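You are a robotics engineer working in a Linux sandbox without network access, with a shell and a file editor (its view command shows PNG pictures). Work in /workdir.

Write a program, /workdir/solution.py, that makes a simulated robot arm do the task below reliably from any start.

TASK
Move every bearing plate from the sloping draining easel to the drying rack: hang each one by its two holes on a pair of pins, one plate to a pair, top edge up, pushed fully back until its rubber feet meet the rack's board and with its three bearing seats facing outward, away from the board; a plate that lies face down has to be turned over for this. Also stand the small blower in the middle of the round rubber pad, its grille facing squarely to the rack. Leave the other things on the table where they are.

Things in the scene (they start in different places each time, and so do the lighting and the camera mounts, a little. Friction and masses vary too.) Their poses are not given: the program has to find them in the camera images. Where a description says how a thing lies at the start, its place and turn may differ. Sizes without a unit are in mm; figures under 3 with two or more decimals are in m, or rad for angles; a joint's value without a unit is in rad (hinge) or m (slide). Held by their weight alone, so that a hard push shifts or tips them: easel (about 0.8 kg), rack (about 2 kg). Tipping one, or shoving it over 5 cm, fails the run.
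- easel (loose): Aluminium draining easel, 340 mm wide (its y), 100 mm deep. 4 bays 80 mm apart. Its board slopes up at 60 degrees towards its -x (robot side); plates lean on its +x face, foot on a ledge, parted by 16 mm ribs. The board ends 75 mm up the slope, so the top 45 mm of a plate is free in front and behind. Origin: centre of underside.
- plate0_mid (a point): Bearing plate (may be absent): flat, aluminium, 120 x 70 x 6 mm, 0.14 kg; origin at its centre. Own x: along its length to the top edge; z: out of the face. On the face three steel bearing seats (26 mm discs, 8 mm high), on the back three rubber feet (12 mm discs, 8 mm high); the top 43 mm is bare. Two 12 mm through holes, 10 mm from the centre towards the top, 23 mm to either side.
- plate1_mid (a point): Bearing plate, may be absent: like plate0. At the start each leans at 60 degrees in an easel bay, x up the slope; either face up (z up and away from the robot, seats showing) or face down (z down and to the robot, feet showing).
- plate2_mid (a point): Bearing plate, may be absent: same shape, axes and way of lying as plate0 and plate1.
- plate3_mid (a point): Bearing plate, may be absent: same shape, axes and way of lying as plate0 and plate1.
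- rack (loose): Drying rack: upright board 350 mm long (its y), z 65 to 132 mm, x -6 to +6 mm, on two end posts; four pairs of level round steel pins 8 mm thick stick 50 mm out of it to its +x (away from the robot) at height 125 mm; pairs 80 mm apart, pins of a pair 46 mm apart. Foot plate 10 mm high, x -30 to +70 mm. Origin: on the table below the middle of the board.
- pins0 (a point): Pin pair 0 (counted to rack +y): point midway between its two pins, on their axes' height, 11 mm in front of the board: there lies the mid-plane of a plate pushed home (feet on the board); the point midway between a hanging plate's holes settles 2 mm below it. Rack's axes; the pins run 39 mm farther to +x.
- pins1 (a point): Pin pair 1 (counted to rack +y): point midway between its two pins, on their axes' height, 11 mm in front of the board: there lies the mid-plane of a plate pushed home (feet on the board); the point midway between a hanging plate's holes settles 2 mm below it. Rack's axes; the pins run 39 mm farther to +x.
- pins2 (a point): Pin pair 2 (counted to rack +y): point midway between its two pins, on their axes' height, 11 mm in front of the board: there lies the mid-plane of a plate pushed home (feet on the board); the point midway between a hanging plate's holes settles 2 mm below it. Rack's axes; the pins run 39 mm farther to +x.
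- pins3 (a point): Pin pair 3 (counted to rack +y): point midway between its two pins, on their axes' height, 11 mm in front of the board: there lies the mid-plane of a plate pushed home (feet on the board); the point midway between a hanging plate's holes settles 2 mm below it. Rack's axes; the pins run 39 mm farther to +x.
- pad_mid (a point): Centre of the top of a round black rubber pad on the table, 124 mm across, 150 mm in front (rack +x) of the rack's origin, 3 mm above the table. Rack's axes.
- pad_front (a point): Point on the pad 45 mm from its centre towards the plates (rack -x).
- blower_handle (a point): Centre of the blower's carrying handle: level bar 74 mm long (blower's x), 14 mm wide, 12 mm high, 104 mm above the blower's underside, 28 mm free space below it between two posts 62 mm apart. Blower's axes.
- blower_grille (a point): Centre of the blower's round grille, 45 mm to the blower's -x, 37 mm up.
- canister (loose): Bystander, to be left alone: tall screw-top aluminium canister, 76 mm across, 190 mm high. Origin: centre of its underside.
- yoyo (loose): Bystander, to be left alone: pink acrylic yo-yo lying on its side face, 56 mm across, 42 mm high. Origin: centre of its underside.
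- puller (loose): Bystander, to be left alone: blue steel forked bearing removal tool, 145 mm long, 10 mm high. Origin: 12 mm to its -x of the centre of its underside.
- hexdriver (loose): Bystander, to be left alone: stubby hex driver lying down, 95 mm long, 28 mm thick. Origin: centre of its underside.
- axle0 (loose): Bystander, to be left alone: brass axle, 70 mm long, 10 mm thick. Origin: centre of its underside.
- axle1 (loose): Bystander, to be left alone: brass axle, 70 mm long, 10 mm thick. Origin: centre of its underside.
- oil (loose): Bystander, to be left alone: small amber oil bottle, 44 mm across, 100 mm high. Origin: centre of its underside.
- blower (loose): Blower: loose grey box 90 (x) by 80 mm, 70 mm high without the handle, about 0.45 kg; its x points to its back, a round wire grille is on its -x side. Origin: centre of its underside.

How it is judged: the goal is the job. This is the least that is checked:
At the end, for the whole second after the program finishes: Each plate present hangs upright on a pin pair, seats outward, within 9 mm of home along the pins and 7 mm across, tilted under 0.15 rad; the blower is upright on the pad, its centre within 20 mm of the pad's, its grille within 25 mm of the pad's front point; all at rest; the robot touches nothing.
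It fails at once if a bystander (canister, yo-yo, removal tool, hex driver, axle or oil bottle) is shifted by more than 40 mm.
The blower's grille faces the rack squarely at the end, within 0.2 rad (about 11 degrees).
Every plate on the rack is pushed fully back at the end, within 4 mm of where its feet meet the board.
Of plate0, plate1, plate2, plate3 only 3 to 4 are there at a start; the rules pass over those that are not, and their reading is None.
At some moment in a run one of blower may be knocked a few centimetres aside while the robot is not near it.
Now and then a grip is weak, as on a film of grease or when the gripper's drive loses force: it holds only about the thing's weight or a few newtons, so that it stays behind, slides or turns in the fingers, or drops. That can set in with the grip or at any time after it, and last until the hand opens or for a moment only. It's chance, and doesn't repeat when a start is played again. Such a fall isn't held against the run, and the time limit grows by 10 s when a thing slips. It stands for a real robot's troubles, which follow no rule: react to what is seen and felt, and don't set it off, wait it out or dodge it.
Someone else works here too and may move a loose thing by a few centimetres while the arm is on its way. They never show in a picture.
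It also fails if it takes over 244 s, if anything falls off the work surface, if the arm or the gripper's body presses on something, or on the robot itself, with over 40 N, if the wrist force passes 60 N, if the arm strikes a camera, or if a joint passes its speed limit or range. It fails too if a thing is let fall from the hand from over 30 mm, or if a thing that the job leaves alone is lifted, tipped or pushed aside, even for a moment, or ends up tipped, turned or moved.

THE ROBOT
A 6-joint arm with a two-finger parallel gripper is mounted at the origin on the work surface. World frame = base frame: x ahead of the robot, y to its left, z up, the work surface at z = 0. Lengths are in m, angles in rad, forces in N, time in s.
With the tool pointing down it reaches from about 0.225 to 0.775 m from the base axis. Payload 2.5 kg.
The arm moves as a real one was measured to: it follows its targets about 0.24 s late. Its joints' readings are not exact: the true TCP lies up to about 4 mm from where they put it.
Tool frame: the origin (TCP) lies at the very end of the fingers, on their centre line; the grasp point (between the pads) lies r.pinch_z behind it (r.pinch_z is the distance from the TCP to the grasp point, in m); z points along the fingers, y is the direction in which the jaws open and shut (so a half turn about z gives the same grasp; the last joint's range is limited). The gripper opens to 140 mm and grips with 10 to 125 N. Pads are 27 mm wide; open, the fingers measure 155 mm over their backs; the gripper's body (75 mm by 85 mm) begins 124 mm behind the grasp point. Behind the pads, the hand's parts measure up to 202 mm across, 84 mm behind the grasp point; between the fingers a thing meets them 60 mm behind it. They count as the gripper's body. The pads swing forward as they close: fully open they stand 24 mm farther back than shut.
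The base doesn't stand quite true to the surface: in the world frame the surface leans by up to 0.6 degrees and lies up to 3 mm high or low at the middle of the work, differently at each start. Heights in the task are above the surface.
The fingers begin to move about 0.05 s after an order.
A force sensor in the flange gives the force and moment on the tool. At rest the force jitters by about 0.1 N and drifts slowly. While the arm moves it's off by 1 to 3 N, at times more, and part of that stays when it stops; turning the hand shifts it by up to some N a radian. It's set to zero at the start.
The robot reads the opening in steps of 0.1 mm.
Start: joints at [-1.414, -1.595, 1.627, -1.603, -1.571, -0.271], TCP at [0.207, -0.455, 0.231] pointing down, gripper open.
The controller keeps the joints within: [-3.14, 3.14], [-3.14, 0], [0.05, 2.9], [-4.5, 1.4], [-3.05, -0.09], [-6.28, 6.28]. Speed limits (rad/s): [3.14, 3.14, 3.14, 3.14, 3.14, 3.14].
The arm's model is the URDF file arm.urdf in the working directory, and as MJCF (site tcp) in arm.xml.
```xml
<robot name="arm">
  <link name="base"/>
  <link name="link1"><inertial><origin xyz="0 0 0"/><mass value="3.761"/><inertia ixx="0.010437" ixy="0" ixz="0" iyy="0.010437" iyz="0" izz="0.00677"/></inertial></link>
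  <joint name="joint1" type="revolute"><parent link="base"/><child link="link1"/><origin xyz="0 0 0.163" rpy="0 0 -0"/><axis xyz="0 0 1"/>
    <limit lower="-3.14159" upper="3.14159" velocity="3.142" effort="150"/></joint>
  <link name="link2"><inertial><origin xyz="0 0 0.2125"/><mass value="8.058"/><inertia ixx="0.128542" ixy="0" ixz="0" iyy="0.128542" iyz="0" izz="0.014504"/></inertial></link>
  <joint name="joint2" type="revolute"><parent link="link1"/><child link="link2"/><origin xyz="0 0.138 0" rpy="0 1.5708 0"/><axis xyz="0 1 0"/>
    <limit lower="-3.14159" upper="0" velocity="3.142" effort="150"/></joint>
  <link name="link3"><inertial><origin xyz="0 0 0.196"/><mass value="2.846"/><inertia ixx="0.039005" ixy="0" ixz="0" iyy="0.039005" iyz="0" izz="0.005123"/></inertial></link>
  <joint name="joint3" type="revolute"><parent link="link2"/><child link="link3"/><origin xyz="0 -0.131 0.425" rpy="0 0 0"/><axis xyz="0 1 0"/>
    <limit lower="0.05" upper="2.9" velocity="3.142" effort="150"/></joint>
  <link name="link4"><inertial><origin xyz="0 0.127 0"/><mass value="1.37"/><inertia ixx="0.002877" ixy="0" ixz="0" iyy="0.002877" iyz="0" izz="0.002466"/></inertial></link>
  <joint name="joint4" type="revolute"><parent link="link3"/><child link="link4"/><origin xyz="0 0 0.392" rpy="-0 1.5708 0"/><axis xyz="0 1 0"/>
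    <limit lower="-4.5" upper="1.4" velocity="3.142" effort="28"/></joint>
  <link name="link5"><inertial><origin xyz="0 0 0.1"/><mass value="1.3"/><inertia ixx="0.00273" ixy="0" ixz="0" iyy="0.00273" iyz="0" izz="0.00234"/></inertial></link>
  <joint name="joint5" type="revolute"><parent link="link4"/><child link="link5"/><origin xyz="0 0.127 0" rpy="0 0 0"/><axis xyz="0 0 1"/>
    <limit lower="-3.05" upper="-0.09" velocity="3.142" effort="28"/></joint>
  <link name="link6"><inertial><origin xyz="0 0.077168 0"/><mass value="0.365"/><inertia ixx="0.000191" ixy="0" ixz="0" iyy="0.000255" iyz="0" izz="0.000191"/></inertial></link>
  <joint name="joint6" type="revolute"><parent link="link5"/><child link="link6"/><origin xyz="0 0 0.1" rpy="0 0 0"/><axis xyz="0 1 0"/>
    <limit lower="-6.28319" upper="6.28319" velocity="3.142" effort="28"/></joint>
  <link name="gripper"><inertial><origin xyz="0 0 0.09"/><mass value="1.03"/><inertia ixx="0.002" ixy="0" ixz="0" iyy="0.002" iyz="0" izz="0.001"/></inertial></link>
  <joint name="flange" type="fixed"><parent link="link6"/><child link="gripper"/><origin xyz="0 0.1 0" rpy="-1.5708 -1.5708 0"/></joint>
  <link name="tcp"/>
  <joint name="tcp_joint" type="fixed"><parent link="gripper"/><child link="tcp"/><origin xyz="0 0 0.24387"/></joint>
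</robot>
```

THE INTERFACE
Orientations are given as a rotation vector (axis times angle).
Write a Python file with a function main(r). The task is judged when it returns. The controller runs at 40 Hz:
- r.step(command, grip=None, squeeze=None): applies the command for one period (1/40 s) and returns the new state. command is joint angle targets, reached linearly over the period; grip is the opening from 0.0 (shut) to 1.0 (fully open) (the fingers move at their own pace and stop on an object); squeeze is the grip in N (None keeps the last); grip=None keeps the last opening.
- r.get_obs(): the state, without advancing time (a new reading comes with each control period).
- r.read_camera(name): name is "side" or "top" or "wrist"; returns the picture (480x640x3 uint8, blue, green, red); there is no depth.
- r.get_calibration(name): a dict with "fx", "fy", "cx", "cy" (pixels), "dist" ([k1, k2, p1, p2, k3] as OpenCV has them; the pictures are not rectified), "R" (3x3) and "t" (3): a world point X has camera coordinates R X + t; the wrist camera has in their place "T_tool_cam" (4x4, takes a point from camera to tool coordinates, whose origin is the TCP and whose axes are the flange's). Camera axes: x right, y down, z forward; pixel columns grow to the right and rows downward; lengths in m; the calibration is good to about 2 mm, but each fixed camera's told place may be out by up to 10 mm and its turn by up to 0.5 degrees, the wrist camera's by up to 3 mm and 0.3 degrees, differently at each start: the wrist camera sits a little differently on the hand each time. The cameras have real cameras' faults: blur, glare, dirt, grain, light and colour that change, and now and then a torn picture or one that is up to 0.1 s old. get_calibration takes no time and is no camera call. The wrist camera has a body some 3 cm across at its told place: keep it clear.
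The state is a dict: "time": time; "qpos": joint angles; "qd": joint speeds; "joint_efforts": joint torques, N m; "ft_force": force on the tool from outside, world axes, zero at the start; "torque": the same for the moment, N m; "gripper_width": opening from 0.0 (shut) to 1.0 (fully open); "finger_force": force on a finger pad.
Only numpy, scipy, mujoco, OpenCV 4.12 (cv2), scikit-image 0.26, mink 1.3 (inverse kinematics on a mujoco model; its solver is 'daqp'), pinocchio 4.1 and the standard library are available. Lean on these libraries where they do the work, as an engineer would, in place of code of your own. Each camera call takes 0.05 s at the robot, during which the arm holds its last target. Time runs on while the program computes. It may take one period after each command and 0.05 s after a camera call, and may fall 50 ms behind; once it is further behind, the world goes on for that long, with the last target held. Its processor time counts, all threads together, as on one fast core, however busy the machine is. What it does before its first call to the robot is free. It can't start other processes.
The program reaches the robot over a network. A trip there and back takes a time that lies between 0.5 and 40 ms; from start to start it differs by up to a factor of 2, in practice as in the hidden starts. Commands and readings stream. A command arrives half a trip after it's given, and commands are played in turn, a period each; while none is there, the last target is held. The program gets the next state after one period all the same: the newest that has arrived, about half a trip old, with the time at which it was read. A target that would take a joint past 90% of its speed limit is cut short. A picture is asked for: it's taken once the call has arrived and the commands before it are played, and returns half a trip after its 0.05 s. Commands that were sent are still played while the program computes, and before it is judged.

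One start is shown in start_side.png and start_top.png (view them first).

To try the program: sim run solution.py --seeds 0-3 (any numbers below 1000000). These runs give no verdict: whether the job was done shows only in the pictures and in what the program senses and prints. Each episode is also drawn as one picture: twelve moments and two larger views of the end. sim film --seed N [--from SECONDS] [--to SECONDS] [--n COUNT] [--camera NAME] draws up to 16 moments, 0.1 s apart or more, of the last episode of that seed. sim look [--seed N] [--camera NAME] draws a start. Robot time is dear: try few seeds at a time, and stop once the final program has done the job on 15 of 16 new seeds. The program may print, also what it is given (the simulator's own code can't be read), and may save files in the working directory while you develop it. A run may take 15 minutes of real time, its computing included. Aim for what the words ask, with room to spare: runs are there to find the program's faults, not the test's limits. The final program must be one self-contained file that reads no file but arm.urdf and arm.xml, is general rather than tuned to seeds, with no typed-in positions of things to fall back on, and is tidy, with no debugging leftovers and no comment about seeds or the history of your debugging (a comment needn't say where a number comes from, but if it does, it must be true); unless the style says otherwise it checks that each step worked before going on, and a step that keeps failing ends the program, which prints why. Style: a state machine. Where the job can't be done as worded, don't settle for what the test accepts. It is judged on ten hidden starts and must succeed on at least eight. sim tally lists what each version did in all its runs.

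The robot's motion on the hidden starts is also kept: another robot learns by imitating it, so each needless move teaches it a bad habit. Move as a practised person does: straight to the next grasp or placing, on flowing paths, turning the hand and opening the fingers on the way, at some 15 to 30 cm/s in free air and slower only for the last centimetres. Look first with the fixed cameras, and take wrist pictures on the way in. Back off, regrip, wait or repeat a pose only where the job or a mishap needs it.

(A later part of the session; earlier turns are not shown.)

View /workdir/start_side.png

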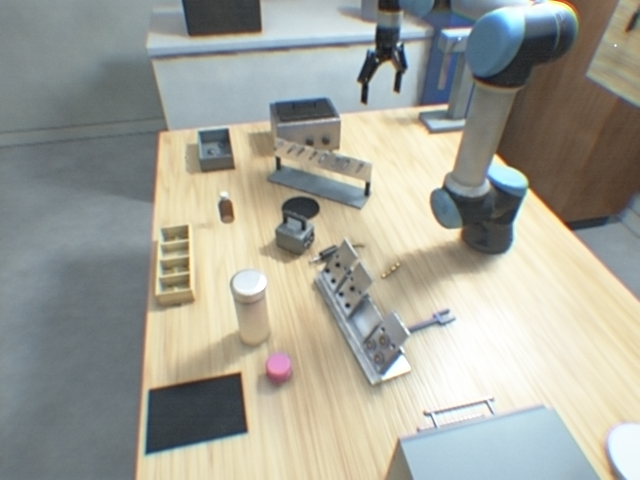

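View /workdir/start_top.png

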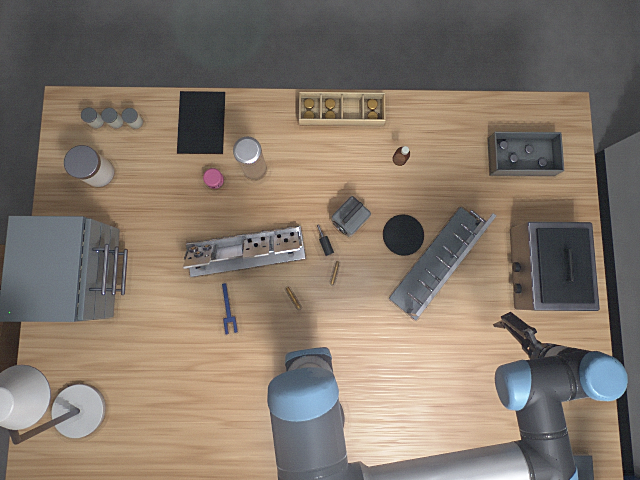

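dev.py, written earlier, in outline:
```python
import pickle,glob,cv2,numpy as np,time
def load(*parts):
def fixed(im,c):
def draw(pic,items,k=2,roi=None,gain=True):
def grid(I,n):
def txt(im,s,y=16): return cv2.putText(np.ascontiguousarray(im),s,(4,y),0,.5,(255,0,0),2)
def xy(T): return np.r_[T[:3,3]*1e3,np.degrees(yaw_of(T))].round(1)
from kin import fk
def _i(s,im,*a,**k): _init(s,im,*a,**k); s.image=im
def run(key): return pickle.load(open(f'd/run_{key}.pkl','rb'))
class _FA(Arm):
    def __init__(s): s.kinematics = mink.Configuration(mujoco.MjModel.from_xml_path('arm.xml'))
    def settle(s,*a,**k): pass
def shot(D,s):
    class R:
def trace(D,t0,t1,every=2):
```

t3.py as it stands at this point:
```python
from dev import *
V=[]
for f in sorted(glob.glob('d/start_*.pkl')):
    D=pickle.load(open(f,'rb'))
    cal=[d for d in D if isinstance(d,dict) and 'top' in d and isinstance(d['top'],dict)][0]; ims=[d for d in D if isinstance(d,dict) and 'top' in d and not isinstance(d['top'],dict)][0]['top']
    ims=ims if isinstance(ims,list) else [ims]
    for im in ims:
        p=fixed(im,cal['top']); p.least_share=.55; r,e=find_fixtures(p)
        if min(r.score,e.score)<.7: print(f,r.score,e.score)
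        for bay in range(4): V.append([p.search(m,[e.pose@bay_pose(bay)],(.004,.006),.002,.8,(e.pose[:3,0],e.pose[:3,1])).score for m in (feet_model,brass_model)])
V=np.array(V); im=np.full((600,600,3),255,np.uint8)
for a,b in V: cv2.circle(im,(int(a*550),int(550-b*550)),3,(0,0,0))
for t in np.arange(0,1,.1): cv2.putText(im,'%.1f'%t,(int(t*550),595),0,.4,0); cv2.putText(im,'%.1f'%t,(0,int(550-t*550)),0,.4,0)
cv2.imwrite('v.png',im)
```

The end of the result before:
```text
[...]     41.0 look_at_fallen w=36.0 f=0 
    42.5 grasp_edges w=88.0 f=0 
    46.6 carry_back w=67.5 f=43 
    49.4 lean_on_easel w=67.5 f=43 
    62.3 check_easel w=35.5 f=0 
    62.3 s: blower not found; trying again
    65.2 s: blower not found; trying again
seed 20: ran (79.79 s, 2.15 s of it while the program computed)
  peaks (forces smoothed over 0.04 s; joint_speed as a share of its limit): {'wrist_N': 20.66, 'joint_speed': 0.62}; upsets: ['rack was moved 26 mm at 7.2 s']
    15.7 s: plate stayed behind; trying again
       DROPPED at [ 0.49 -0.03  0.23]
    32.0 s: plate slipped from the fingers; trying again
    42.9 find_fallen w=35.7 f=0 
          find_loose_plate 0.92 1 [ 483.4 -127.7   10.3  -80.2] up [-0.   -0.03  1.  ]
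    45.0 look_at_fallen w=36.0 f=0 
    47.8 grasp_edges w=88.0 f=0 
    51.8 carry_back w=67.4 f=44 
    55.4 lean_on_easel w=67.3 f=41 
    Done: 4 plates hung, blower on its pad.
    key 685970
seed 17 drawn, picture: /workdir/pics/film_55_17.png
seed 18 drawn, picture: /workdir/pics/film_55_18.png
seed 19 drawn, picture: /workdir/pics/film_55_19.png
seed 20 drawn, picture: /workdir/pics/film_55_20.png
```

```bash
cd /workdir; head -60 out.txt; awk '/^seed 19/,/^seed 20/' out.txt | tail -22; awk '/^seed 18/,/^seed 19/' out.txt | tail -8; python3 -c "
from dev import *
trace(run(439107),5.0,6.3,2)"
```

```bash
cd /workdir; sim film --seed 18 --from 49.5 --to 54 --n 6 --camera side; sim film --seed 19 --from 62 --to 70.8 --n 6 --camera top
```

```text
seed 17: ran (89.78 s, 2.86 s of it while the program computed)
  peaks (forces smoothed over 0.04 s; joint_speed as a share of its limit): {'wrist_N': 18.36, 'joint_speed': 0.76}; upsets: ['blower knocked at 18.7 s']
  printed:
    0.0 survey w=140.0 f=0 
    0.0 find_things w=140.0 f=0 
    0.0 choose w=140.0 f=0 {0: -1, 1: -1, 2: 1, 3: 1}
    0.0 look_at_plate w=140.0 f=0 
          find_leaning_plate 0.80 face -1 d=[  8.4 -12.2   0.   -0.2] lean 60.0
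    3.3 grasp_plate w=36.0 f=0 
    5.4 carry_plate w=4.5 f=42 
    6.1 s: plate stayed behind; trying again
    6.1 look_again w=0.2 f=0 
    6.1 look_at_plate w=0.2 f=0 
          find_leaning_plate 0.69 face -1 d=[ 0.6 -0.1  0.   0.1] lean 60.0
    7.2 grasp_plate w=36.0 f=0 
    9.4 carry_plate w=4.6 f=42 
    12.2 align w=4.6 f=42 
          measure_rack 0.72 d=[ -0.9 -15.7   0.4   0.2] tilt [-0.35 -0.09]
          measure_held 0.85 [-1.  -0.4  0.2 -0.5] | 0.85 [-1.  -0.3  0.2 -0.6]
    12.4 thread w=4.6 f=42 aim [0. 0.] held [-1.  -0.4  0.2 -0.5]
    13.6 check_home w=4.6 f=42 
    13.9 s: plate missed the pins; trying again
    13.9 align w=4.6 f=42 
          measure_rack 0.80 d=[-1.2 -0.7 -0.2  0.8] tilt [-0.35 -0.18]
          measure_held 0.79 [-0.6 -0.3  0.2 -0.7] | 0.84 [-7.4 -3.3  0.4 -3.4]
    14.2 thread w=4.6 f=42 aim [0. 0.] held [-7.4 -3.3  0.4 -3.4]
    14.9 check_home w=4.6 f=42 
    15.2 s: plate missed the pins; trying again
    15.2 align w=4.6 f=42 
          measure_rack 0.82 d=[-1.4 -0.4 -0.5  0.7] tilt [-0.32 -0.2 ]
          measure_held 0.77 [-1.2 -0.4  0.1 -0.6] | 0.77 [-1.2 -0.4  0.1 -0.7]
    15.5 thread w=4.6 f=42 aim [ 0.2 -2.2] held [-1.2 -0.4  0.1 -0.6]
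    17.1 check_home w=4.6 f=42 
          measure_rack 0.74 d=[-1.2 -0.4 -0.2  0. ] tilt [-0.29 -0.25]
    17.2 release w=4.6 f=42 x=16.7
    17.4 choose w=35.5 f=0 {1: -1, 2: 1, 3: 1}
    17.4 look_at_plate w=35.5 f=0 
          find_leaning_plate 0.82 face -1 d=[-0.4  5.7  0.   0.1] lean 60.0
    19.9 grasp_plate w=36.0 f=0 
    22.1 carry_plate w=4.5 f=42 
       DROPPED at [0.52 0.19 0.24]
    23.4 plate_dropped w=0.1 f=0 
    23.4 s: plate slipped from the fingers; trying again
    23.4 choose w=0.1 f=0 {2: 1, 3: 1}
    23.4 look_at_plate w=0.1 f=0 
          find_leaning_plate 0.83 face 1 d=[-0.9 -3.2  0.   0.3] lean 60.0
    26.2 grasp_plate w=36.0 f=0 
    28.3 carry_plate w=4.5 f=42 
    31.3 align w=4.5 f=41 
          measure_rack 0.80 d=[ -1.  -15.2  -0.3   0.1] tilt [-0.18  0.  ]
          measure_held 0.82 [-1.1 -0.6  0.3 -0.1] | 0.82 [-1.1 -0.6  0.3 -0.1]
    31.5 thread w=4.5 f=41 aim [0. 0.] held [-0.6 -0.6  0.3 -0.1]
    33.6 check_home w=4.5 f=41 
          measure_rack 0.73 d=[-0.5 -0.2 -0.2  0.1] tilt [-0.21  0.04]
    33.6 release w=4.5 f=41 x=16.5
    33.9 choose w=35.5 f=0 {3: 1}
    33.9 look_at_plate w=35.5 f=0 
          find_leaning_plate 0.81 face 1 d=[ 0.1 -1.5  0.   0.1] lean 60.0
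    37.1 grasp_plate w=36.0 f=0 
    39.2 carry_plate w=4.6 f=42 
          measure_held 0.86 [-1.5 -0.6  0.   0.1] | 0.86 [-1.5 -0.6  0.   0.1]
    59.9 thread w=4.5 f=41 aim [0. 0.] held [-0.9 -0.6  0.   0.1]
    62.0 check_home w=4.4 f=41 
          measure_rack 0.70 d=[-0.5  0.   0.3 -0.3] tilt [ 0.07 -0.06]
    62.0 release w=4.4 f=41 x=16.4
    62.3 choose w=35.5 f=0 {}
    62.3 check_easel w=35.5 f=0 
    62.3 find_blower w=35.5 f=0 
          find_blower 0.54 [709.5 174.5  -0.  -25.1]
    62.3 s: blower not found; trying again
    62.3 resurvey w=35.5 f=0 
    65.2 find_blower w=36.0 f=0 
          find_blower 0.55 [709.5 174.3  -0.  -24.9]
    65.2 s: blower not found; trying again
    65.2 resurvey w=36.0 f=0 
    66.1 find_blower w=36.0 f=0 
          find_blower 0.56 [709.6 174.4  -0.  -25.2]
    66.1 look_at_blower w=36.0 f=0 
    70.0 grasp_blower w=46.0 f=0 
seed 20: ran (79.79 s, 2.15 s of it while the program computed)
seed 19 drawn, picture: /workdir/pics/film_55_19.png
seed 20 drawn, picture: /workdir/pics/film_55_20.png
          find_loose_plate 0.38 -1 [ 430.6 -154.3  -26.  -171.8] up [-0.83  0.34  0.43]
    46.8 find_fallen w=36.0 f=0 
          find_loose_plate 0.90 -1 [688.8 149.1  11.2 -66.9] up [-0.02  0.05  1.  ]
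    50.0 look_at_fallen w=36.0 f=0 
    52.5 grasp_edges w=88.0 f=0 
seed 19: stopped at 70.89 s: the force at the wrist passed 60 N (70.89 s, 3.73 s of it while the program computed)
seed 18 drawn, picture: /workdir/pics/film_55_18.png
seed 19 drawn, picture: /workdir/pics/film_55_19.png
Traceback (most recent call last):
  File "<string>", line 3, in <module>
    trace(run(439107),5.0,6.3,2)
          ~~~^^^^^^^^
  File "/workdir/dev.py", line 26, in run
    def run(key): return pickle.load(open(f'd/run_{key}.pkl','rb'))
                         ~~~~~~~~~~~^^^^^^^^^^^^^^^^^^^^^^^^^^^^^^^
ModuleNotFoundError: No module named 'program'
```

```text
picture: /workdir/pics/part_0_18.png
picture: /workdir/pics/part_1_19.png
```

View /workdir/pics/part_0_18.png

View /workdir/pics/part_1_19.png

```bash
cd /workdir; sed -i "s/^def run(key).*/import sys,types\nsys.modules['program']=types.ModuleType('program'); sys.modules['program'].Plate=Plate\ndef run(key): return pickle.load(open(f'd\/run_{key}.pkl','rb'))/" dev.py; python3 -c "
from dev import *
trace(run(439107),5.2,6.3,2); print(); trace(run(439107),9.2,10.2,2);print(); trace(run(685970),14.8,15.8,2)"; ls -lt d/run*|head -5
```

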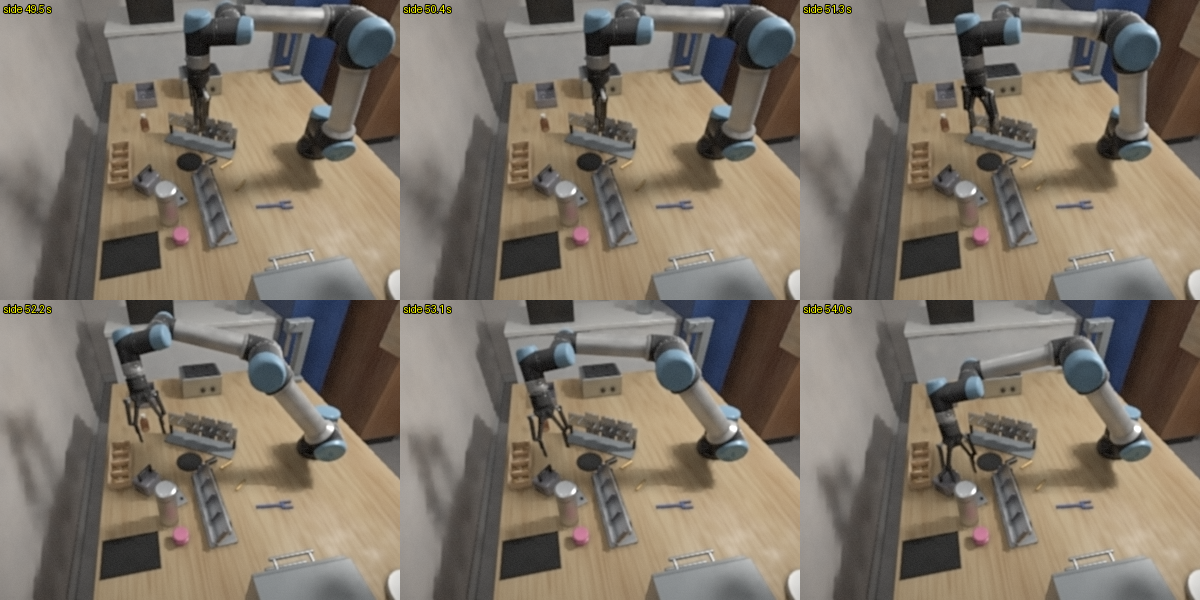

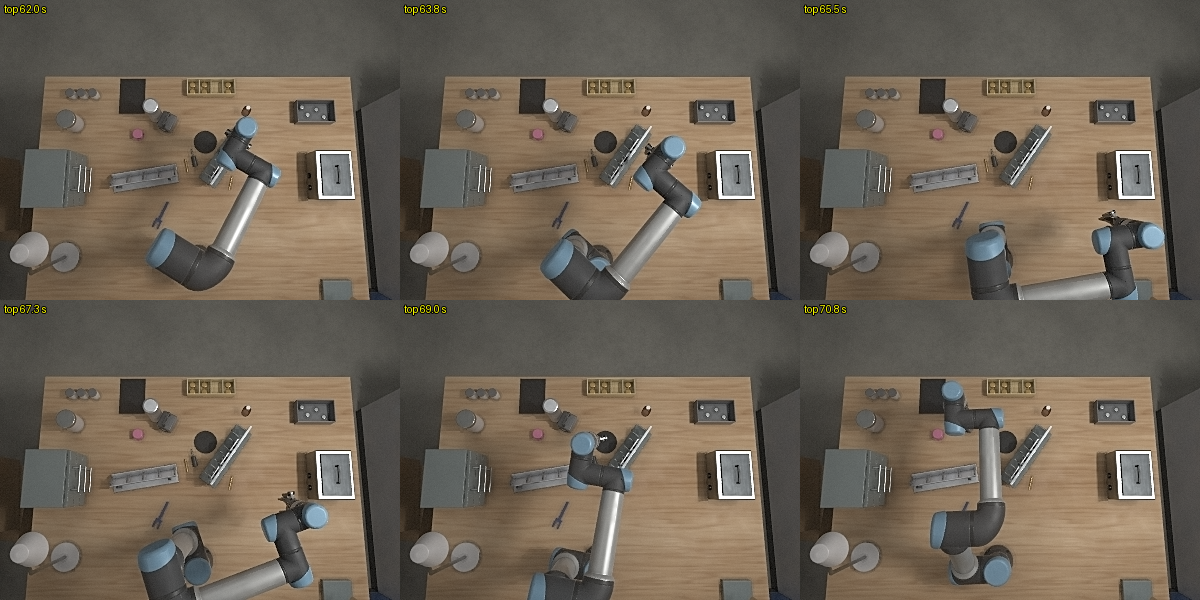

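```text
5.20 grasp_plate [527.5 133.1 103.7] [ 0.  -0.   0.1] [ 0.5 -3.8  0.1] [-0.04  0.97 -0.04] 36.0 0.0
5.37 grasp_plate [527.6 133.1 103.7] [-0. -0.  0.] [ 0.7 -4.   0.1] [-0.03  0.97 -0.05] 7.4 0.0
5.42 grasp_plate [527.6 133.1 103.8] [-0.1 -0.  -0.1] [ 1.4 -3.9 -0.2] [ 0.    0.77 -0.08] 4.5 41.9
5.47 carry_plate [527.6 133.1 103.8] [-0.1 -0.   0.1] [ 1.5 -3.7 -0.4] [ 0.01  0.75 -0.09] 4.5 41.9
5.52 carry_plate [527.6 133.1 103.8] [-0.2 -0.   0.9] [ 1.6 -3.7 -0.5] [ 0.02  0.74 -0.08] 4.5 41.9
5.57 carry_plate [527.6 133.1 103.8] [-0.6 -0.1  2.9] [ 1.5 -3.7 -0.6] [ 0.02  0.8  -0.06] 4.5 41.9
5.62 carry_plate [527.5 133.1 103.9] [-1.2 -0.3  6.3] [ 1.7 -3.8 -1.1] [ 0.01  0.84 -0.07] 4.6 41.3
5.67 carry_plate [527.4 133.1 104.4] [-2.  -0.5 10.7] [ 1.1 -3.9 -0.8] [-0.02  0.87 -0.08] 5.8 7.9
5.72 carry_plate [527.1 133.  105.5] [-2.8 -0.7 15.4] [ 0.6 -3.4 -1.2] [-0.07  1.14 -0.04] 5.8 5.6
5.77 carry_plate [526.6 132.9 107.3] [-3.5 -0.9 19.7] [ 0.4 -3.6 -2.1] [-0.12  1.32 -0.05] 5.8 5.1
5.82 carry_plate [526.  132.8 110.3] [-3.6 -0.9 23.4] [ 0.2 -3.8 -1.8] [-0.12  1.33 -0.03] 5.8 4.8
5.87 carry_plate [525.3 132.6 114.1] [-2.9 -0.7 27.2] [ 0.5 -4.3 -1.3] [-0.12  1.33 -0.04] 5.8 4.4
5.92 carry_plate [524.6 132.4 118.6] [-1.2 -0.3 31.6] [ 0.5 -4.9 -1.3] [-0.11  1.38 -0.04] 5.8 4.0
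5.97 carry_plate [524.  132.2 123.8] [ 1.1  0.3 37. ] [ 0.3 -4.1 -0.5] [-0.14  1.43 -0.05] 5.8 4.3
6.02 carry_plate [523.9 132.1 129.7] [ 3.4  1.  42.6] [-0.  -3.7 -1.2] [-0.13  1.41 -0.04] 5.8 4.4
6.07 carry_plate [524.6 132.  136.5] [ 5.1  1.6 47.6] [-1.3 -4.1 -0.4] [-0.08  1.26 -0.05] 5.7 4.3
6.12 carry_plate [526.  132.1 144.6] [ 5.8  2.1 51. ] [-1.2 -4.2 -0.1] [-0.05  1.03 -0.05] 1.4 0.0
6.17 look_at_plate [528.  132.3 153.6] [ 3.7  1.9 42.1] [-0.1 -4.6 -1.5] [-0.03  0.93 -0.07] 0.0 0.0
6.22 look_at_plate [530.4 132.6 163.4] [ 1.   1.5 33.6] [ 1.7 -4.3  0.7] [ 0.05  0.55 -0.1 ] 0.9 0.0
6.27 look_at_plate [532.2 132.9 172.5] [-1.5  0.8 27.5] [ 3.2 -4.3  1.1] [ 0.1   0.35 -0.11] 11.9 0.0

9.22 grasp_plate [528.2 133.2 103.7] [-0.  -0.   0.1] [ 1.  -4.2  0. ] [-0.02  0.98 -0.05] 26.1 0.0
9.27 grasp_plate [528.2 133.2 103.7] [-0. -0.  0.] [ 0.9 -4.1  0.1] [-0.02  0.99 -0.04] 13.7 0.0
9.32 grasp_plate [528.3 133.2 103.8] [-0.1  0.  -0.1] [ 1.8 -3.8  0.6] [-0.03  0.94 -0.06] 4.6 41.9
9.37 grasp_plate [528.1 133.2 103.7] [0.  0.  0.1] [ 1.1 -4.1 -0.7] [-0.06  1.03 -0.08] 4.6 42.0
9.42 carry_plate [528.2 133.2 103.7] [-0.  -0.   0.5] [ 0.9 -4.2 -0.6] [-0.05  1.04 -0.07] 4.6 42.0
9.47 carry_plate [528.1 133.2 103.7] [-0.3 -0.1  1.8] [ 1.2 -4.  -0.8] [-0.04  1.03 -0.06] 4.6 41.9
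9.52 carry_plate [528.1 133.2 103.7] [-0.8 -0.2  4.5] [ 1.4 -4.1 -1.2] [-0.03  1.01 -0.06] 4.6 41.9
9.57 carry_plate [528.  133.1 104. ] [-1.5 -0.4  8.5] [ 1.1 -4.2 -1.4] [-0.07  1.15 -0.05] 4.6 41.9
9.62 carry_plate [527.8 133.1 104.7] [-2.3 -0.6 13.2] [ 0.6 -4.4 -1.9] [-0.09  1.26 -0.04] 4.6 41.9
9.67 carry_plate [527.4 133.  106.2] [-3.1 -0.8 17.8] [ 0.7 -4.7 -2.2] [-0.08  1.25 -0.04] 4.6 41.9
9.72 carry_plate [526.9 132.9 108.6] [-3.6 -1.  21.7] [ 0.4 -4.7 -2. ] [-0.06  1.26 -0.04] 4.6 41.9
9.77 carry_plate [526.3 132.7 112. ] [-3.3 -0.9 25.3] [ 0.9 -3.8 -2.3] [-0.09  1.26 -0.03] 4.6 41.9
9.82 carry_plate [525.6 132.5 116.2] [-2.1 -0.5 29.3] [ 0.6 -4.8 -2.5] [-0.09  1.28 -0.04] 4.6 41.9
9.87 carry_plate [524.9 132.4 121.1] [-0.1 -0.1 34.3] [ 0.1 -4.5 -2. ] [-0.11  1.34 -0.04] 4.6 41.9
9.92 carry_plate [524.6 132.2 126.6] [ 2.3  0.6 39.9] [ 0.5 -4.5 -2.2] [-0.13  1.39 -0.04] 4.6 41.9
9.97 carry_plate [524.8 132.1 133. ] [ 4.4  1.3 45.2] [-0.3 -5.  -2.4] [-0.12  1.41 -0.05] 4.6 41.9
10.02 carry_plate [525.7 132.1 140.3] [ 5.6  1.9 49.6] [-2.3 -5.1 -1.6] [-0.1   1.35 -0.04] 4.6 41.9
10.07 carry_plate [527.5 132.2 148.8] [ 5.9  2.3 52.3] [-0.7 -3.  -3.4] [-0.08  1.23 -0.07] 4.6 41.9
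10.12 carry_plate [529.7 132.4 158.2] [ 5.5  2.5 53.6] [-1.1 -3.9 -2.3] [-0.07  1.04 -0.08] 4.6 41.9
10.17 carry_plate [532.1 132.8 168.4] [ 4.8  2.6 54. ] [-0.4 -3.4 -1.5] [-0.03  0.86 -0.08] 4.6 41.9

14.83 grasp_plate [418.8 139.4 100.5] [-0. -0.  0.] [0.1 0.  0.5] [-0.1   0.96 -0.  ] 26.1 0.0
14.88 grasp_plate [418.8 139.4 100.5] [-0. -0.  0.] [0.2 0.  0.7] [-0.09  0.96 -0.01] 13.7 0.0
14.93 grasp_plate [419.1 139.4 100.8] [-0.2 -0.  -0.3] [1.3 0.4 1.9] [-0.04  0.45  0.02] 4.6 41.4
14.98 grasp_plate [419.  139.4 100.8] [-0.2 -0.  -0.2] [0.4 0.1 1.7] [-0.05  0.51  0.03] 4.6 41.6
15.03 carry_plate [419.  139.4 100.8] [-0.3 -0.   0.1] [1.1 0.5 1.3] [-0.04  0.46  0.04] 4.6 41.5
15.08 carry_plate [419.  139.4 100.8] [-0.5 -0.1  1.5] [1.5 0.2 1.1] [-0.03  0.45  0.05] 4.6 41.4
15.13 carry_plate [418.9 139.4 100.8] [-1.  -0.1  4.2] [ 2.1  0.1 -0.1] [-0.03  0.35  0.03] 4.6 41.2
15.18 carry_plate [418.8 139.3 101.1] [-1.8 -0.2  8.2] [2.2 0.1 0.1] [-0.04  0.26  0.03] 5.3 20.9
15.23 carry_plate [418.6 139.3 101.8] [-2.7 -0.2 12.9] [ 1.1 -0.1 -0. ] [-0.06  0.65  0.02] 5.9 4.3
15.28 carry_plate [418.2 139.3 103.2] [-3.4 -0.3 17.5] [ 0.5  0.1 -0.8] [-0.1   1.06  0.  ] 5.9 2.9
15.33 carry_plate [417.6 139.2 105.6] [-3.8 -0.4 21.6] [-0.  -0.  -0.7] [-0.12  1.27 -0.02] 5.9 2.6
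15.38 carry_plate [417.  139.2 108.9] [-3.5 -0.3 25.3] [ 0.6 -0.2 -0.7] [-0.13  1.26 -0.02] 5.9 2.5
15.43 carry_plate [416.3 139.1 113.1] [-2.3 -0.2 29.5] [ 0.8 -0.3 -0.7] [-0.12  1.29 -0.01] 5.9 2.6
15.48 carry_plate [415.6 139.  118. ] [-0.2 -0.  34.7] [-0.3  0.7 -0.7] [-0.13  1.34 -0.01] 5.9 3.1
15.53 carry_plate [415.2 139.  123.6] [ 2.2  0.2 40.5] [-1.2  0.8 -1.7] [-0.13  1.33 -0.  ] 6.0 2.8
15.58 carry_plate [415.4 138.9 130.2] [ 4.4  0.5 46.1] [-1.2 -0.8 -1.6] [-0.12  1.27 -0.  ] 6.0 2.2
15.63 carry_plate [416.2 139.  138. ] [ 5.8  0.7 50.4] [-0.8 -0.4 -1.6] [-0.1   1.12 -0.01] 5.9 0.5
15.68 carry_plate [417.7 139.  147. ] [ 6.4  0.9 53. ] [-0.  -1.1 -1.7] [-0.09  0.96 -0.01] 0.4 0.0
15.73 look_at_plate [419.6 139.1 156.9] [ 4.5  0.7 43.2] [-0.5 -0.6 -0.9] [-0.07  0.82 -0.  ] 0.0 0.0
15.78 look_at_plate [421.8 139.3 167.3] [ 2.   0.6 33.7] [ 2.3 -0.7  0. ] [-0.05  0.48 -0.03] 0.9 0.0
-rw-r--r-- 1 agent agent 44156243 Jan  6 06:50 d/run_439107.pkl
-rw-r--r-- 1 agent agent 38428423 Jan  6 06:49 d/run_685970.pkl
-rw-r--r-- 1 agent agent 33385517 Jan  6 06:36 d/run_372404.pkl
-rw-r--r-- 1 agent agent 26791301 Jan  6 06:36 d/run_519093.pkl
-rw-r--r-- 1 agent agent 32826170 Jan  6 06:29 d/run_712452.pkl
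```

```bash
cd /workdir; sed -n 60,125p out.txt; grep -E "thread|^seed" out.txt | cut -c1-100; cat > t3.py <<'E'
from dev import *
def canister_model(eye):
    return join(circle((0,0,.19),.038,ANY,30),flanks((0,0,.01),(0,0,.18),.038,eye,GREY,10))
I=[]
for f in sorted(glob.glob('d/start_*.pkl')):
    D=pickle.load(open(f,'rb'))
    cal=[d for d in D if isinstance(d,dict) and 'top' in d and isinstance(d['top'],dict)][0]; ims=[d for d in D if isinstance(d,dict) and 'top' in d and not isinstance(d['top'],dict)][0]['top']
    im=ims[0] if isinstance(ims,list) else ims
    p=fixed(im,cal['top']); p.least_share=.55; b=find_blower(p)
    t=time.time(); r=p.search(canister_model,[frame(.75,.28)],.12,.004,1.2); c=p.refine(canister_model,r.pose,ON_TABLE); t=time.time()-t
    r=p.search(canister_model,[b.pose],.10,.004,1.2); n=p.refine(canister_model,r.pose,ON_TABLE)
    print('%.2f %.2f'%(b.score,c.score),xy(c.pose)[:2],xy(b.pose),'near blower: %.2f'%n.score,xy(inv(b.pose)@n.pose)[:2],'%.3f'%t)
    u,v=p.project(apply(c.pose,[(0,0,.1)]))[0].astype(int); I.append(draw(p,[(canister_model,c.pose)],3,(u-40,v-45,u+40,v+45)))
cv2.imwrite('v.png',grid(I,8))
E
python3 t3.py
```

View /workdir/v.png

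```text
    39.2 carry_plate w=4.6 f=42 
    42.8 align w=4.6 f=42 
          measure_rack 0.75 d=[0.5 0.3 0.  0.1] tilt [-0.14  0.01]
          measure_held 0.82 [-0.9 -1.   0.5 -0.7] | 0.81 [-0.7 -0.9  0.5 -0.7]
    43.0 thread w=4.6 f=42 aim [0. 0.] held [-0.5 -1.   0.5 -0.7]
    44.1 check_home w=4.6 f=42 
    44.4 s: plate missed the pins; trying again
    44.4 align w=4.6 f=42 
          measure_rack 0.74 d=[-1.6  0.2 -0.1 -0.2] tilt [-0.12 -0.03]
          measure_held 0.76 [-1.2 -1.   0.5 -0.7] | 0.76 [-1.2 -1.   0.5 -0.7]
    44.7 thread w=4.6 f=42 aim [0.  2.4] held [-0.7 -1.   0.5 -0.7]
    45.4 check_home w=4.6 f=42 
    45.8 s: plate missed the pins; trying again
    45.8 align w=4.6 f=42 
          measure_rack 0.75 d=[-1.6  0.1 -0.1 -0.2] tilt [-0.11 -0.05]
          measure_held 0.76 [-1.2 -1.   0.5 -0.7] | 0.76 [-1.  -0.9  0.5 -0.7]
    46.0 thread w=4.6 f=42 aim [ 0.  -2.8] held [-0.7 -1.   0.5 -0.7]
    47.6 check_home w=4.6 f=42 
          measure_rack 0.74 d=[-0.2  0.1 -0.  -0.5] tilt [-0.11 -0.06]
    47.7 release w=4.6 f=41 x=16.5
    47.9 choose w=35.7 f=0 {}
    47.9 find_fallen w=35.7 f=0 
          find_loose_plate 0.40 -1 [506.9  50.4 126.5 -21.5] up [-0.88  0.18  0.44]
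    50.4 find_fallen w=36.0 f=0 
          find_loose_plate 0.48 -1 [471.8 320.   83.2 -67. ] up [0.08 0.99 0.07]
    53.5 find_fallen w=36.0 f=0 
          find_loose_plate 0.76 -1 [583.1 259.2  32.8  58.5] up [-0.38  0.13  0.92]
    56.8 look_at_fallen w=36.0 f=0 
    59.7 grasp_edges w=88.0 f=0 
    63.0 carry_back w=66.2 f=40 
    66.5 lean_on_easel w=66.1 f=41 
    70.1 look_at_plate w=88.0 f=0 
          find_leaning_plate 0.80 face -1 d=[2.8 0.7 0.  0.1] lean 60.0
    71.9 grasp_plate w=36.0 f=0 
    74.1 carry_plate w=4.4 f=42 
    77.3 align w=4.4 f=42 
          measure_rack 0.85 d=[ 1.2 -0.3  0.   0.1] tilt [-0.12 -0.16]
          measure_held 0.82 [-0.9 -0.5  0.4 -0.9] | 0.83 [-6.1 -2.8  0.4 -2.8]
    77.5 thread w=4.4 f=42 aim [0. 0.] held [-0.6 -0.5  0.4 -0.9]
    79.5 check_home w=4.4 f=42 
          measure_rack 0.75 d=[-0.4 -0.2 -0.  -0.1] tilt [-0.17 -0.07]
    79.6 release w=4.4 f=42 x=16.5
    79.8 choose w=35.7 f=0 {}
    79.8 find_blower w=35.7 f=0 
          find_blower 0.67 [578.7 -38.7  -0.   32.2]
    79.8 look_at_blower w=35.7 f=0 
    82.5 grasp_blower w=46.0 f=0 
    84.4 carry_blower w=11.5 f=61 
    85.8 place_blower w=11.5 f=60 
          measure_rack 0.73 d=[-0.4  2.  -1.2  0.1] tilt [ 0.09 -0.11]
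    87.1 inspect w=45.3 f=0 
          measure_rack 0.74 d=[-0.1  0.6  1.  -0.1] tilt [ 0.24 -0.07]
          find_hanging 0.73 17.2
          find_hanging 0.93 16.9
          find_hanging 0.90 16.9
          find_hanging 0.64 16.8
    Done: 4 plates hung, blower on its pad.
    key 439107
seed 18: stopped at 53.99 s: the force at the wrist passed 60 N (53.99 s, 2.57 s of it while the program computed)
  peaks (forces smoothed over 0.04 s; joint_speed as a share of its limit): {'wrist_N': 60.32, 'joint_speed': 0.7}; upsets: ['rack was moved 35 mm at 12.7 s', 'blower knocked at 19.4 s']
  printed:
    0.0 survey w=140.0 f=0 
    0.0 find_things w=140.0 f=0 
    0.0 choose w=140.0 f=0 {0: 1, 1: -1, 2: -1, 3: 1}
    0.0 look_at_plate w=140.0 f=0 
          find_leaning_plate 0.76 face 1 d=[-5.5 -5.5  0.  -0.7] lean 60.0
seed 17: ran (89.78 s, 2.86 s of it while the program computed)
    12.4 thread w=4.6 f=42 aim [0. 0.] held [-1.  -0.4  0.2 -0.5]
    14.2 thread w=4.6 f=42 aim [0. 0.] held [-7.4 -3.3  0.4 -3.4]
    15.5 thread w=4.6 f=42 aim [ 0.2 -2.2] held [-1.2 -0.4  0.1 -0.6]
    31.5 thread w=4.5 f=41 aim [0. 0.] held [-0.6 -0.6  0.3 -0.1]
    43.0 thread w=4.6 f=42 aim [0. 0.] held [-0.5 -1.   0.5 -0.7]
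    44.7 thread w=4.6 f=42 aim [0.  2.4] held [-0.7 -1.   0.5 -0.7]
    46.0 thread w=4.6 f=42 aim [ 0.  -2.8] held [-0.7 -1.   0.5 -0.7]
    77.5 thread w=4.4 f=42 aim [0. 0.] held [-0.6 -0.5  0.4 -0.9]
seed 18: stopped at 53.99 s: the force at the wrist passed 60 N (53.99 s, 2.57 s of it while the pro
    12.2 thread w=4.6 f=42 aim [0. 0.] held [ 3.5  0.2  0.2 -0.1]
    13.7 thread w=4.6 f=42 aim [0. 0.] held [4.1 0.7 0.1 0.3]
    28.6 thread w=4.4 f=41 aim [0. 0.] held [-0.8 -0.4 -0.  -0.2]
    39.2 thread w=4.4 f=42 aim [0. 0.] held [-1.1  0.3 -0.3  0.4]
seed 19: stopped at 70.89 s: the force at the wrist passed 60 N (70.89 s, 3.73 s of it while the pro
    12.7 thread w=4.5 f=42 aim [0. 0.] held [ 1.4 -0.1  0.2  0.5]
    29.5 thread w=4.4 f=42 aim [0. 0.] held [-0.8 -1.1  0.1 -0.6]
    59.9 thread w=4.5 f=41 aim [0. 0.] held [-0.9 -0.6  0.   0.1]
seed 20: ran (79.79 s, 2.15 s of it while the program computed)
    7.8 thread w=4.4 f=42 aim [0. 0.] held [-2.8 -0.3 -0.2 -0.1]
    22.4 thread w=4.6 f=42 aim [0. 0.] held [ 0.7  0.1  0.2 -0.3]
    40.6 thread w=4.5 f=42 aim [0. 0.] held [-1.2 -0.  -0.1 -0.4]
    66.1 thread w=4.6 f=42 aim [0. 0.] held [ 0.7  0.2 -0.  -0.5]
seed 17 drawn, picture: /workdir/pics/film_55_17.png
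seed 18 drawn, picture: /workdir/pics/film_55_18.png
seed 19 drawn, picture: /workdir/pics/film_55_19.png
seed 20 drawn, picture: /workdir/pics/film_55_20.png
0.76 0.76 [744.3 229.1] [652.4  86.4  -0.  -14.4] near blower: 0.52 [-20.  -11.8] 0.017
0.79 0.72 [726.5 281.3] [590.8  97.4  -0.  -14.9] near blower: 0.54 [-16.5 -12.1] 0.017
0.75 0.59 [716.7 229.7] [710.9  70.   -0.  -12.4] near blower: 0.49 [-27.6 -11.3] 0.016
0.80 0.81 [728. 199.] [681.5 -28.   -0.   34.3] near blower: 0.58 [-37.2  21.8] 0.016
0.81 0.72 [717.8 224.1] [652.7  77.6  -0.   31.3] near blower: 0.64 [-22.7   7.1] 0.017
0.78 0.71 [719.9 264.5] [706.8 -44.   -0.  -22.9] near blower: 0.61 [-27.4  -5.4] 0.016
0.83 0.76 [780.4 215.3] [690.6  90.4  -0.    8. ] near blower: 0.72 [-25.2  -1.9] 0.017
0.80 0.48 [776.5 275.5] [709.9 -13.1  -0.  -29.6] near blower: 0.47 [-26.2 -14.5] 0.016
0.83 0.55 [771.  253.4] [717.2  51.8  -0.  -17.5] near blower: 0.54 [-23.5 -13.9] 0.016
0.74 0.59 [780.7 221.8] [660.2 -87.7  -0.   16.5] near blower: 0.49 [-37.9  18.1] 0.013
0.79 0.56 [771.  255.8] [589.6  14.   -0.   -7.4] near blower: 0.66 [-10.5  -2.5] 0.015
0.66 0.55 [735.6 246.7] [ 583.2 -104.1    0.   -30.5] near blower: 0.67 [-19.6  -3. ] 0.016
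0.71 0.71 [756.6 230.8] [676.4  59.6   0.   21. ] near blower: 0.61 [-22.5   4.3] 0.016
0.81 0.61 [770.5 254.3] [671.6 -55.5  -0.   21.6] near blower: 0.57 [-20.8  17.3] 0.017
0.75 0.69 [742.8 241.3] [593.9  68.3   0.   19.4] near blower: 0.63 [-18.7   1.5] 0.015
0.73 0.62 [772.3 238.3] [625.7  23.1   0.    8.1] near blower: 0.65 [-22.7   0.7] 0.015
0.83 0.80 [750.7 204.8] [589.5 -54.6  -0.   18.3] near blower: 0.59 [-36.8   8.3] 0.016
0.82 0.80 [705.3 235. ] [610.    8.3  -0.   30.7] near blower: 0.57 [-36.7  13.6] 0.015
0.79 0.68 [712.4 250.8] [714.7  74.8  -0.   46.9] near blower: 0.46 [-23.   22.4] 0.015
0.75 0.84 [746.  230.5] [664.8 145.3  -0.  -11. ] near blower: 0.84 [63.  99.1] 0.016
0.77 0.46 [755.8 276.8] [636.7 134.2  -0.   36.6] near blower: 0.57 [-37.3   5.2] 0.016
0.78 0.83 [717.3 257.5] [639.2  30.1   0.    4.4] near blower: 0.72 [-21.3   0.9] 0.016
0.79 0.63 [748.2 217.4] [641.  -51.7  -0.  -43.5] near blower: 0.49 [-40.3 -17.7] 0.016
0.80 0.74 [744.  214.2] [692.9 -42.4  -0.   13.1] near blower: 0.51 [-34.2   6.4] 0.017
```

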